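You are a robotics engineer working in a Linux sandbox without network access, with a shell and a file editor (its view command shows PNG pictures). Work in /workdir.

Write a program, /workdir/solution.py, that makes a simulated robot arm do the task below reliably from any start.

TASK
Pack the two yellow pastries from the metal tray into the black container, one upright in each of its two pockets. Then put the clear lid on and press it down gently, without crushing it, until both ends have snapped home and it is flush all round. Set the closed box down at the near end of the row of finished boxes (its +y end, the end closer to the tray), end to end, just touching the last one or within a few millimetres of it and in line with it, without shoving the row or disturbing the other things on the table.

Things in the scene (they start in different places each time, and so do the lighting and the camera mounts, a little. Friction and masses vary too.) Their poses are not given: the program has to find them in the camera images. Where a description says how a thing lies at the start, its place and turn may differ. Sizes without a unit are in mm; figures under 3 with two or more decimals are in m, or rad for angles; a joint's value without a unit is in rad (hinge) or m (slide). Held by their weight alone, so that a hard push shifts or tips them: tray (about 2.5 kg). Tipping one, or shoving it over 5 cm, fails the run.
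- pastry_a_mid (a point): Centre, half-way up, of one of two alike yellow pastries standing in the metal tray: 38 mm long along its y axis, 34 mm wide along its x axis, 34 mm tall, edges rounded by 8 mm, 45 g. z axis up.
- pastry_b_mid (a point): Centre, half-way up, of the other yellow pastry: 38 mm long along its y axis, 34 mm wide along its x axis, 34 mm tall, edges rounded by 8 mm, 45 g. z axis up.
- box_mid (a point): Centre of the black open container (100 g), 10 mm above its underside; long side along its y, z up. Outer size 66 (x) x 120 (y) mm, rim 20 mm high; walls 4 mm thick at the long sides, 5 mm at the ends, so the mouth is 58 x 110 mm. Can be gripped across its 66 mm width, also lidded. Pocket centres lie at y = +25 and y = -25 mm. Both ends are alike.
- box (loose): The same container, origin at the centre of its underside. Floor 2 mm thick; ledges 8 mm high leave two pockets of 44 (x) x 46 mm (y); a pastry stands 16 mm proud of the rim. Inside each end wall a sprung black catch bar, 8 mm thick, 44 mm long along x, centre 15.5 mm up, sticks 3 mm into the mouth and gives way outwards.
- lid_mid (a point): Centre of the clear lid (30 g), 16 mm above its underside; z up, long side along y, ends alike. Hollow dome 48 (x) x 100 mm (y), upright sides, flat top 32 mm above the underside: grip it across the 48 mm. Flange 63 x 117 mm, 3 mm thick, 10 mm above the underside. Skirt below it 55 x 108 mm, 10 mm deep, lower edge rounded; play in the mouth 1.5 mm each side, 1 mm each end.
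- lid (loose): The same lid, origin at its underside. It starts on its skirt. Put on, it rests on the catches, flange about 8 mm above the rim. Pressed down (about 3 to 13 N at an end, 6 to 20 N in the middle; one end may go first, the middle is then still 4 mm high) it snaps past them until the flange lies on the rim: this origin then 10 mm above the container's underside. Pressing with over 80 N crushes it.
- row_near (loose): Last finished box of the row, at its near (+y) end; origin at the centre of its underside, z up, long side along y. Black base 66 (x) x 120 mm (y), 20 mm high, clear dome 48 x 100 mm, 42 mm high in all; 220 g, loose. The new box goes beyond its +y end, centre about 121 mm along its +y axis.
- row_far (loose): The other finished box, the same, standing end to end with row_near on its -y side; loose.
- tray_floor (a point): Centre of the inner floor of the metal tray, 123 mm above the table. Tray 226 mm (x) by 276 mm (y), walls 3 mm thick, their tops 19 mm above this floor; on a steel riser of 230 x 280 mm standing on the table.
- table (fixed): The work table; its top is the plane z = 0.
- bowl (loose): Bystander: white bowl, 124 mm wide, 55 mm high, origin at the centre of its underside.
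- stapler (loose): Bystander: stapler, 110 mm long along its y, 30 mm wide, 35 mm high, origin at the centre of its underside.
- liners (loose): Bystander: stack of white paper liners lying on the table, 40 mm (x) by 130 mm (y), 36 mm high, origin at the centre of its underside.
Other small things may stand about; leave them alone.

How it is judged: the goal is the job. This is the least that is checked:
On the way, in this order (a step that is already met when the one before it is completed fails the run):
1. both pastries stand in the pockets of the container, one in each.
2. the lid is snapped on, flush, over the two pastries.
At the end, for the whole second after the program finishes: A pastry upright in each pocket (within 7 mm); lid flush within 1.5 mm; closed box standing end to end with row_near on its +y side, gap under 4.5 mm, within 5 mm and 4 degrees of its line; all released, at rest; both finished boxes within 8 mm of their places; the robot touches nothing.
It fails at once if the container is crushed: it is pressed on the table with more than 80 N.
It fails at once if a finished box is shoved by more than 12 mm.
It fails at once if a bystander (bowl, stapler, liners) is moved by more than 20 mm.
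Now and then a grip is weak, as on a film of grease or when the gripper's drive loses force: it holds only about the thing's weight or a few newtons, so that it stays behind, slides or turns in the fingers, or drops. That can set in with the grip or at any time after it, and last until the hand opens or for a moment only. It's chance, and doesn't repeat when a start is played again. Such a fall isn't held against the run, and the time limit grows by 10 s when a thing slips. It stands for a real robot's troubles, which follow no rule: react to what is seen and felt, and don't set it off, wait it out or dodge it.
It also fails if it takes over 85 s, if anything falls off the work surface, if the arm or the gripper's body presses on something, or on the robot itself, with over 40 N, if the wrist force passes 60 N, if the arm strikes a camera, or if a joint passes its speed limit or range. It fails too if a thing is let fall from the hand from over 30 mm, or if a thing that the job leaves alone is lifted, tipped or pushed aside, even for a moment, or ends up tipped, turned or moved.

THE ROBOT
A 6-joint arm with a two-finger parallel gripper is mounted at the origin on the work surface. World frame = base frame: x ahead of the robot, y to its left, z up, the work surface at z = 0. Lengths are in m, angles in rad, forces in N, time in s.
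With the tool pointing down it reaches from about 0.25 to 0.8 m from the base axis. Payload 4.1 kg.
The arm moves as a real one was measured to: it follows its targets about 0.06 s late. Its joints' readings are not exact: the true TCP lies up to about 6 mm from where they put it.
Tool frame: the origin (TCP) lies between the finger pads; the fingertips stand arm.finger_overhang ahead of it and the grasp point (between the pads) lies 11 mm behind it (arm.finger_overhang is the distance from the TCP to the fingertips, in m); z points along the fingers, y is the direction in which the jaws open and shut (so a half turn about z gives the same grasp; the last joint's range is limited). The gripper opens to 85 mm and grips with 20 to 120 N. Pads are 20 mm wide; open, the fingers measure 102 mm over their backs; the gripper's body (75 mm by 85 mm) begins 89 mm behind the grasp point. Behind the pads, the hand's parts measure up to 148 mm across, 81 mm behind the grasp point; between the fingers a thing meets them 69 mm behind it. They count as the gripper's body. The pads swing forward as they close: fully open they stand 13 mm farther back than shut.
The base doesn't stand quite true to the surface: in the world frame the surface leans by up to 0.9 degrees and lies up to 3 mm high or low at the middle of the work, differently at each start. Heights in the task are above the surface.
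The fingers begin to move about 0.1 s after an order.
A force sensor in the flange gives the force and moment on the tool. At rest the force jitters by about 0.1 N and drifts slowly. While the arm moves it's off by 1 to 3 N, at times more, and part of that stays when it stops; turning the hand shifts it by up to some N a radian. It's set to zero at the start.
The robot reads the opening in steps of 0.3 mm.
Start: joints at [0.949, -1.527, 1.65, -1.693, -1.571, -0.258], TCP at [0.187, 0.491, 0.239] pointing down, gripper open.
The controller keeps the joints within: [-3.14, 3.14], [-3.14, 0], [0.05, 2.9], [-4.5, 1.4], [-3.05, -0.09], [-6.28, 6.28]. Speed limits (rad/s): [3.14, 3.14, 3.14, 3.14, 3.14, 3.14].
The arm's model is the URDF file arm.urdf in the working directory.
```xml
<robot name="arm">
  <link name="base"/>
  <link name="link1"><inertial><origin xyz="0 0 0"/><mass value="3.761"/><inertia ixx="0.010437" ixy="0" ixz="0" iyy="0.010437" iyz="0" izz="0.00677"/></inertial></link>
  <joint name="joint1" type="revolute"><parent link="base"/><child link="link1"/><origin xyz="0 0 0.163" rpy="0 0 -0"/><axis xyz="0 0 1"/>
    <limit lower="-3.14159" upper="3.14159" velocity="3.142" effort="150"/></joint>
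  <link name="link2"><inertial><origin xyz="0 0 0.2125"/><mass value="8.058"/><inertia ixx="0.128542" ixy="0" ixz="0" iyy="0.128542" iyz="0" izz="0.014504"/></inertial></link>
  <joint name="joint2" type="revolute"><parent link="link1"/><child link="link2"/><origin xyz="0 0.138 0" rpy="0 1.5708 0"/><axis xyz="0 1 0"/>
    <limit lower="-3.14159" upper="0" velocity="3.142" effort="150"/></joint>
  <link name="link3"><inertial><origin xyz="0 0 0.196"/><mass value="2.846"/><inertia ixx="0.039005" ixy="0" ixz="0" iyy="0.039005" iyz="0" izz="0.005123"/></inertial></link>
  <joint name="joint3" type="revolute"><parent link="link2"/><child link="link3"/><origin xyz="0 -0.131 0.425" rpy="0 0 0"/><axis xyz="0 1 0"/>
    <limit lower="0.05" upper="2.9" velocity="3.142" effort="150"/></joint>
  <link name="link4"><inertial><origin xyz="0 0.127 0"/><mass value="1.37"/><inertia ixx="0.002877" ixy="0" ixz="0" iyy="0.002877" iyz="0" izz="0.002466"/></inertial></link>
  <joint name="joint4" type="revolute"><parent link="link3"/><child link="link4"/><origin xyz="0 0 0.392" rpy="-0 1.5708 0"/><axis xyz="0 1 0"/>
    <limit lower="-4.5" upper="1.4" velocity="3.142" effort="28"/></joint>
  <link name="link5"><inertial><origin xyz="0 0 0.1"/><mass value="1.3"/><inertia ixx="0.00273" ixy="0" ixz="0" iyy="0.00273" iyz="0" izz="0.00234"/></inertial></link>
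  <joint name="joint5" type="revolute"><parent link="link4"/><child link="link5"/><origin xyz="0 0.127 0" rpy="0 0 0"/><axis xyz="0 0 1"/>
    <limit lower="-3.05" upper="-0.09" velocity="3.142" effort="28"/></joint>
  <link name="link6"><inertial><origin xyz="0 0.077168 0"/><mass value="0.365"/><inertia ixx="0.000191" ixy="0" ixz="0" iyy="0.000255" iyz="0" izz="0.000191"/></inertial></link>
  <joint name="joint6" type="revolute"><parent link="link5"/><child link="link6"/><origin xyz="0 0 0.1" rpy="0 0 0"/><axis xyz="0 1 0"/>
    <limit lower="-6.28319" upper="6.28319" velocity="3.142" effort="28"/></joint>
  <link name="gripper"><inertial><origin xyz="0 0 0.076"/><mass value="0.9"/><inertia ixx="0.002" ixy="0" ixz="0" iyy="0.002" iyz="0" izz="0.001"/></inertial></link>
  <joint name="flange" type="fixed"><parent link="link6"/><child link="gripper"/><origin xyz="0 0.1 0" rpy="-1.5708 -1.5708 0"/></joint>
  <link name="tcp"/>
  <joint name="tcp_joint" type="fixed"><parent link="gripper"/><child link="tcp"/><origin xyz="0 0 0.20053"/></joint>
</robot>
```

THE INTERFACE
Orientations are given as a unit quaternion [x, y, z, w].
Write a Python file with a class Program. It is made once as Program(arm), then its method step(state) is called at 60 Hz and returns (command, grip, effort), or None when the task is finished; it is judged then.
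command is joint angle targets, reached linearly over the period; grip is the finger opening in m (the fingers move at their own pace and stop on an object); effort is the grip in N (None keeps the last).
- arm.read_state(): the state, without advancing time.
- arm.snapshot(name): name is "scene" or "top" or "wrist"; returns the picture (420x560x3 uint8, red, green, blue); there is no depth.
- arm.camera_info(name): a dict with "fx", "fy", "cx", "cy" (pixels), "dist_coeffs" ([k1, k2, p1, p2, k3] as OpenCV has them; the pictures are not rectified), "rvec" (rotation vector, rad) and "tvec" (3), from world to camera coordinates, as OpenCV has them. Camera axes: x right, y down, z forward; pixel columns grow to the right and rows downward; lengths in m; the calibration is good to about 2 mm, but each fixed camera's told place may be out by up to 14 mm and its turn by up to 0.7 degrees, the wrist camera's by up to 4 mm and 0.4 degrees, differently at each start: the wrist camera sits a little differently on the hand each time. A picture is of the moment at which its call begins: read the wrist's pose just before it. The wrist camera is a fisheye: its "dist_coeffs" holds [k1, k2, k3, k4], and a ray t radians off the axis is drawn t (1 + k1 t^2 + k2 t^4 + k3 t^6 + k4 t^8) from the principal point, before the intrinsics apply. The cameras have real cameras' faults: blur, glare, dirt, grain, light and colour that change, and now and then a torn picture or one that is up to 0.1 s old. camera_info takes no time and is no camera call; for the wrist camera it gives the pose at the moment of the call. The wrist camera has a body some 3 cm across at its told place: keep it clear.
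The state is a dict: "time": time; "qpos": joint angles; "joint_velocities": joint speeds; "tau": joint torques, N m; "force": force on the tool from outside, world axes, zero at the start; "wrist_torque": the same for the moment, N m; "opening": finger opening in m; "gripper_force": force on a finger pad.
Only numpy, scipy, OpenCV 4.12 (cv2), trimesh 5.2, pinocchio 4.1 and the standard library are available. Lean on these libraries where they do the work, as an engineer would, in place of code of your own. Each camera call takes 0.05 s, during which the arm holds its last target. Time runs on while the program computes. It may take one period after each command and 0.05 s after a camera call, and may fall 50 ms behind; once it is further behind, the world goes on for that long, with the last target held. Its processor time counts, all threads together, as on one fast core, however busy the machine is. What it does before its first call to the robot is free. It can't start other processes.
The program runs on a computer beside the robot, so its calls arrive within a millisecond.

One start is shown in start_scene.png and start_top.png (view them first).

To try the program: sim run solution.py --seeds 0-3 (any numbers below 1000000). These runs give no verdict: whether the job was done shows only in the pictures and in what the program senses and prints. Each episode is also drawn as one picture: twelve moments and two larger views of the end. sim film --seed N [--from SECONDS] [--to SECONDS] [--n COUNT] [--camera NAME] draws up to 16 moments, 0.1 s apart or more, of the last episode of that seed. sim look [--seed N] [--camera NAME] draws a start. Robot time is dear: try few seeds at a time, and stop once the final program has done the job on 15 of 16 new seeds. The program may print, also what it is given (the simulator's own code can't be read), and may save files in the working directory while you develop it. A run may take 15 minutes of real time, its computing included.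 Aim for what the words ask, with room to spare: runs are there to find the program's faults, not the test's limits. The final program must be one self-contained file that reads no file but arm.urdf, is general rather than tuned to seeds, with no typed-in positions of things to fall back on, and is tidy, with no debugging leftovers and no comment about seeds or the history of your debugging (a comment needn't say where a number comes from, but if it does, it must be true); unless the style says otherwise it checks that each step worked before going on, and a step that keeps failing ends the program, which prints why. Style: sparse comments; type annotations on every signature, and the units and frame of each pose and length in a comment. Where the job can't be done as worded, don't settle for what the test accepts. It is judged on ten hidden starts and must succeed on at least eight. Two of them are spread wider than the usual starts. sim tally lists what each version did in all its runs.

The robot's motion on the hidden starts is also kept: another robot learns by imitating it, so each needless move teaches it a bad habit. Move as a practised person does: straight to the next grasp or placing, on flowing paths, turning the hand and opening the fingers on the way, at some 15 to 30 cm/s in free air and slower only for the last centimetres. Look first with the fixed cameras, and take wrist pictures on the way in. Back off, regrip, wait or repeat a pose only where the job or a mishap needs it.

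```bash
cd /workdir; ls -la; sim --help; cat arm.urdf | head -5; nproc; python3 --version
```

View /workdir/start_scene.png

View /workdir/start_top.png

```text
total 448
drwxr-xr-x  3 agent agent   4096 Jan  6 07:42 .
drwxr-xr-x 23 root  root    4096 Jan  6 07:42 ..
-rw-r--r--  1 agent agent   2854 Jan  1  1970 arm.urdf
drwxr-xr-x  2 agent agent   4096 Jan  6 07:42 pics
-rw-r--r--  1 agent agent 224880 Jan  1  1970 start_scene.png
-rw-r--r--  1 agent agent 215738 Jan  1  1970 start_top.png
usage: sim [-h] {run,look,film,tally} ...

positional arguments:
  {run,look,film,tally}

options:
  -h, --help            show this help message and exit
<robot name="arm">
  <link name="base"/>
  <link name="link1"><inertial><origin xyz="0 0 0"/><mass value="3.761"/><inertia ixx="0.010437" ixy="0" ixz="0" iyy="0.010437" iyz="0" izz="0.00677"/></inertial></link>
  <joint name="joint1" type="revolute"><parent link="base"/><child link="link1"/><origin xyz="0 0 0.163" rpy="0 0 -0"/><axis xyz="0 0 1"/>
    <limit lower="-3.14159" upper="3.14159" velocity="3.142" effort="150"/></joint>
4
Python 3.13.15
```

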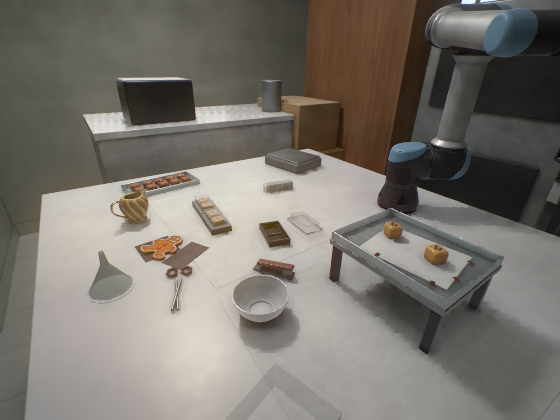

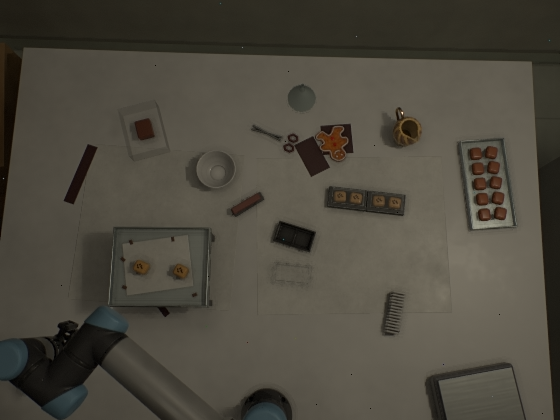

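```bash
cd /workdir; ls -la pics; for c in run look film tally; do sim $c --help; done; sim tally; python3 -c "import matplotlib" ; python3 -c "import PIL"; pip list 2>/dev/null
```

```text
total 8
drwxr-xr-x 2 agent agent 4096 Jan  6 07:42 .
drwxr-xr-x 3 agent agent 4096 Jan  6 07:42 ..
usage: sim run [-h] [--seeds SEEDS] [--film] program

positional arguments:
  program

options:
  -h, --help     show this help message and exit
  --seeds SEEDS
  --film
usage: sim look [-h] [--seed SEED] [--camera CAMERA]

options:
  -h, --help       show this help message and exit
  --seed SEED
  --camera CAMERA
usage: sim film [-h] [--seed SEED] [--from START] [--to STOP] [--n N]
                [--camera CAMERA]

options:
  -h, --help       show this help message and exit
  --seed SEED
  --from START
  --to STOP
  --n N
  --camera CAMERA
usage: sim tally [-h] [program]

positional arguments:
  program

options:
  -h, --help  show this help message and exit
no runs yet
Traceback (most recent call last):
  File "<string>", line 1, in <module>
    import matplotlib
ModuleNotFoundError: No module named 'matplotlib'
```

```bash
cd /workdir; for s in 0 1 2; do for c in top scene wrist; do sim look --seed $s --camera $c; done; done; ls -la pics
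```

```text
picture: /workdir/pics/look_1.png
picture: /workdir/pics/look_2.png
picture: /workdir/pics/look_3.png
picture: /workdir/pics/look_4.png
picture: /workdir/pics/look_5.png
picture: /workdir/pics/look_6.png
picture: /workdir/pics/look_7.png
picture: /workdir/pics/look_8.png
picture: /workdir/pics/look_9.png
total 2516
drwxr-xr-x 2 agent agent   4096 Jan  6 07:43 .
drwxr-xr-x 3 agent agent   4096 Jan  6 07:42 ..
-rw-r--r-- 1 agent agent 239210 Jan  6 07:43 look_1.png
-rw-r--r-- 1 agent agent 438494 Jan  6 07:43 look_2.png
-rw-r--r-- 1 agent agent 313415 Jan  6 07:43 look_3.png
-rw-r--r-- 1 agent agent 238976 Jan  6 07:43 look_4.png
-rw-r--r-- 1 agent agent 238876 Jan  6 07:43 look_5.png
-rw-r--r-- 1 agent agent 251417 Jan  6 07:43 look_6.png
-rw-r--r-- 1 agent agent 362089 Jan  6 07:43 look_7.png
-rw-r--r-- 1 agent agent 215809 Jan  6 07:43 look_8.png
-rw-r--r-- 1 agent agent 247991 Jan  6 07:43 look_9.png
```

```bash
cd /workdir; python3 -c "
import cv2,numpy as np
im=[cv2.imread(f'pics/look_{i}.png') for i in range(1,10)]
print([i.shape for i in im])
cv2.imwrite('m.png',np.vstack([np.hstack(im[i*3:i*3+3]) for i in range(3)]))"
```

View /workdir/m.png

```text
[(420, 560, 3), (420, 560, 3), (420, 560, 3), (420, 560, 3), (420, 560, 3), (420, 560, 3), (420, 560, 3), (420, 560, 3), (420, 560, 3)]
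```

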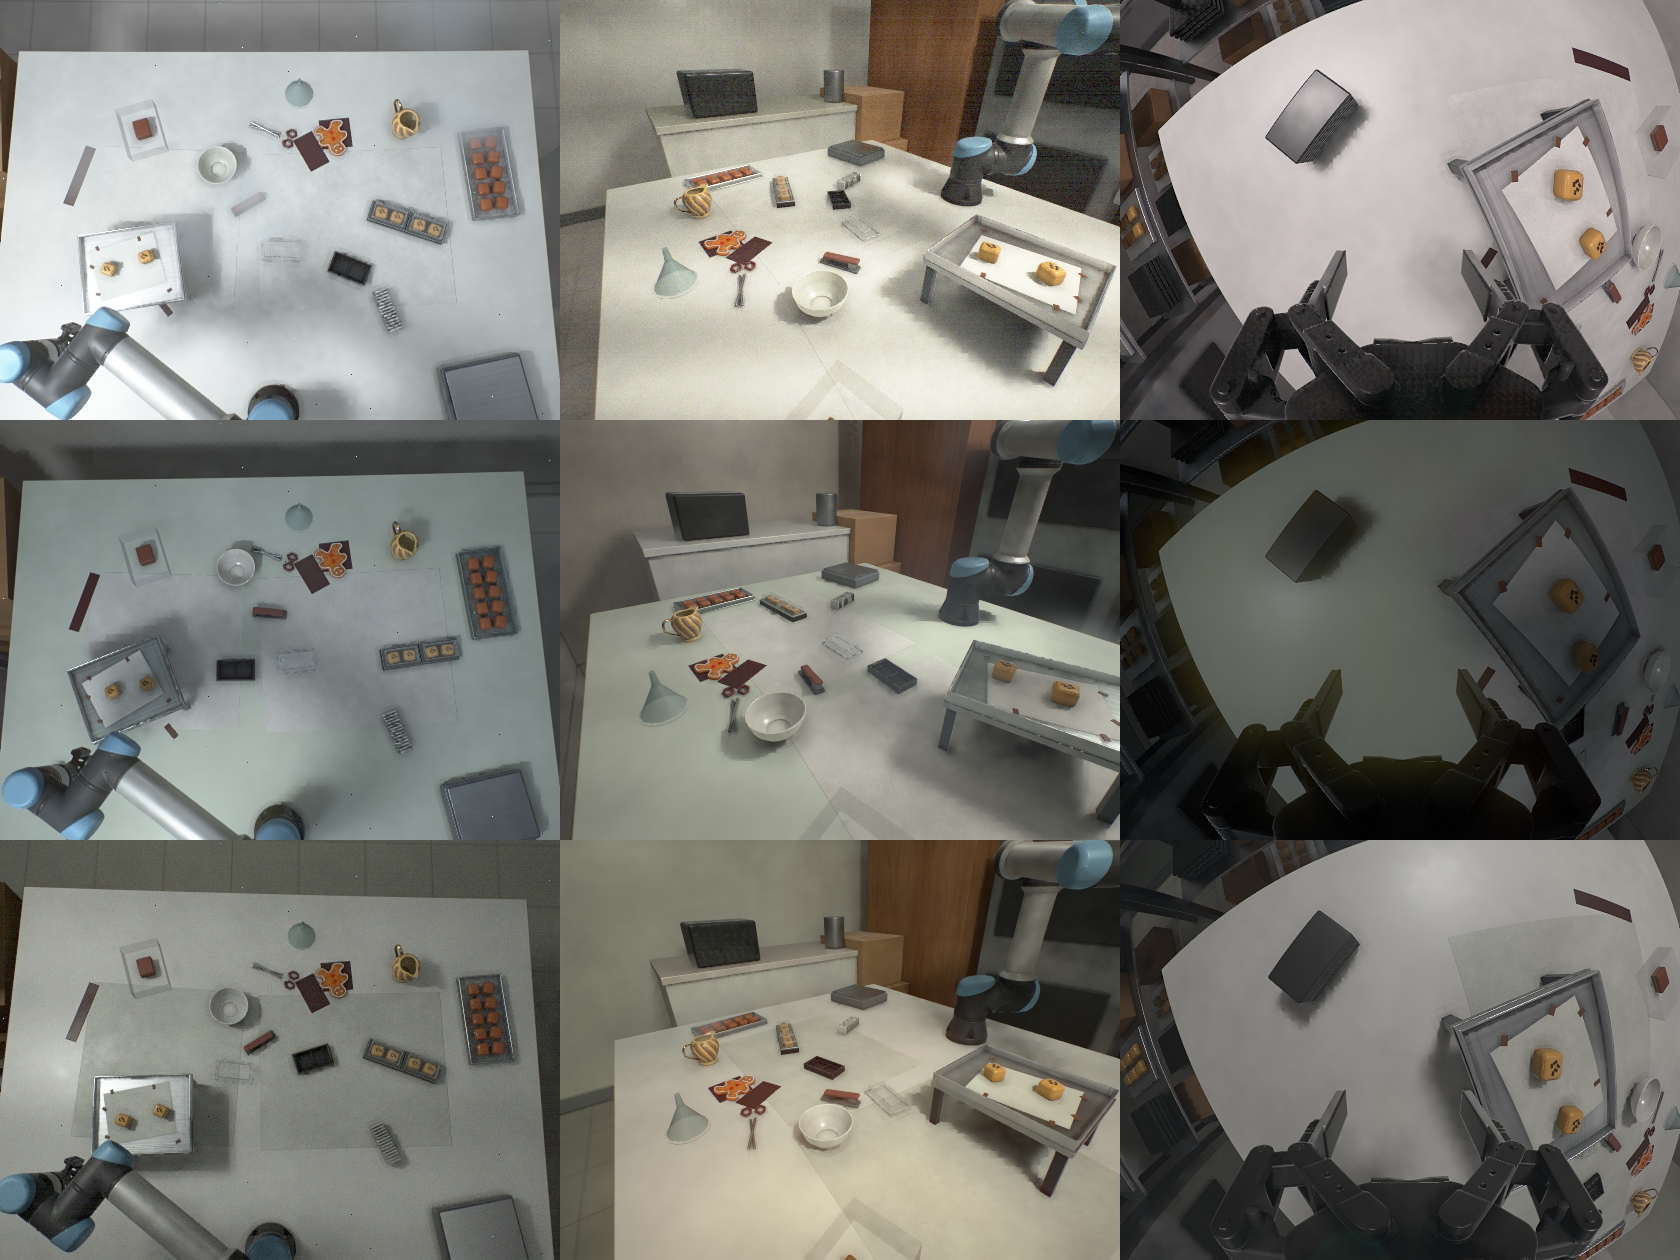

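```bash
cd /workdir; mkdir -p data; cat > probe0.py <<'E'
import numpy as np, pickle, time, os, hashlib
class Program:
    def __init__(s, arm):
        s.arm=arm
        print([a for a in dir(arm) if not a.startswith('_')], arm.finger_overhang)
        st=arm.read_state(); print(st)
        d={'state':st}
        for c in ['top','scene','wrist']:
            i=arm.camera_info(c); print(c,i)
            d[c]=(i,[arm.snapshot(c) for _ in range(3)])
        print(arm.read_state()['time'], os.getcwd())
        n=len([f for f in os.listdir('data') if f.startswith('p0_')])
        pickle.dump(d,open(f'data/p0_{time.time():.0f}_{n}.pkl','wb'))
    def step(s,st): return None
E
time sim run probe0.py --seeds 0-1; ls data pics
```

```text
seed 0: ran (1.75 s)
  peaks (forces smoothed over 0.04 s; joint_speed as a share of its limit): {'wrist_N': 0.02, 'joint_speed': 0.0}
  printed:
    ['Unreachable', 'camera_info', 'finger_overhang', 'read_state', 'snapshot'] 0.008
    {'time': 0.0, 'qpos': array([ 0.9489  , -1.527096,  1.649604, -1.6932  , -1.5708  , -0.258108]), 'joint_velocities': array([ 3.04099737e-04, -1.07051125e-04, -1.55034485e-03,  4.81898929e-04,
           -1.01941335e-03,  3.94968235e-05]), 'tau': array([-6.73882759e-03, -2.49580529e+01, -2.29627693e+01, -2.54190902e+00,
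           -2.08089199e-02,  9.82554900e-03]), 'force': array([0., 0., 0.]), 'wrist_torque': array([-3.96793458e-05, -5.58301072e-04,  3.37722125e-04]), 'gripper_force': 0.0, 'opening': 0.08527299999999999}
    top {'fx': 525.7875, 'fy': 525.7875, 'cx': 290.08750000000003, 'cy': 220.17499999999998, 'dist_coeffs': array([0.0297, 0.    , 0.    , 0.    , 0.    ]), 'rvec': array([ 2.10659617, -2.13576419,  0.18940678]), 'tvec': array([-0.04369874,  0.5701397 ,  1.56014885])}
    scene {'fx': 294.62222222222226, 'fy': 294.62222222222226, 'cx': 279.5, 'cy': 209.5, 'dist_coeffs': array([ 0.003 , -0.0001,  0.    ,  0.    ,  0.    ]), 'rvec': array([ 0.71244167,  2.36109454, -1.37958005]), 'tvec': array([ 0.46444611, -0.03500039,  1.15576514])}
    wrist {'fx': 261.42549999999994, 'fy': 261.541, 'cx': 275.839, 'cy': 218.4985, 'dist_coeffs': array([-0.0191 , -0.01028,  0.00815, -0.00302]), 'rvec': array([-2.83592631,  0.52318324,  0.06662407]), 'tvec': array([0.00415235, 0.47327852, 0.56144657])}
    0.45 /workdir
seed 1: ran (1.75 s)
  peaks (forces smoothed over 0.04 s; joint_speed as a share of its limit): {'wrist_N': 0.03, 'joint_speed': 0.0}
  printed:
    ['Unreachable', 'camera_info', 'finger_overhang', 'read_state', 'snapshot'] 0.008
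    {'time': 0.0, 'qpos': array([ 0.9489  , -1.527096,  1.649604, -1.6932  , -1.5708  , -0.258096]), 'joint_velocities': array([ 0.00012215,  0.0001522 , -0.00038549, -0.00055323,  0.00046471,
            0.00067861]), 'tau': array([-3.50390292e-01, -2.43924020e+01, -2.30080259e+01, -2.56242322e+00,
           -1.22274081e-03,  2.27620350e-02]), 'force': array([0., 0., 0.]), 'wrist_torque': array([0.00647103, 0.00431377, 0.00243835]), 'gripper_force': 0.0, 'opening': 0.08527299999999999}
    top {'fx': 525.7875, 'fy': 525.7875, 'cx': 290.08750000000003, 'cy': 220.17499999999998, 'dist_coeffs': array([0.0297, 0.    , 0.    , 0.    , 0.    ]), 'rvec': array([ 2.10180742, -2.14550971,  0.1824267 ]), 'tvec': array([-0.01045077,  0.55669861,  1.57980311])}
    scene {'fx': 294.62222222222226, 'fy': 294.62222222222226, 'cx': 279.5, 'cy': 209.5, 'dist_coeffs': array([ 0.003 , -0.0001,  0.    ,  0.    ,  0.    ]), 'rvec': array([ 0.72870612,  2.3169034 , -1.40821978]), 'tvec': array([ 0.46119012, -0.05202471,  1.13365906])}
    wrist {'fx': 261.42549999999994, 'fy': 261.541, 'cx': 275.839, 'cy': 218.4985, 'dist_coeffs': array([-0.0191 , -0.01028,  0.00815, -0.00302]), 'rvec': array([-2.83592634,  0.5231836 ,  0.06662421]), 'tvec': array([0.00415029, 0.4732791 , 0.56144358])}
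    0.45 /workdir
2 run
data:
p0_1799221470_0.pkl
p0_1799221470_1.pkl

pics:
look_1.png
look_2.png
look_3.png
look_4.png
look_5.png
look_6.png
look_7.png
look_8.png
look_9.png

real	0m8.311s
user	0m0.040s
sys	0m0.003s
```

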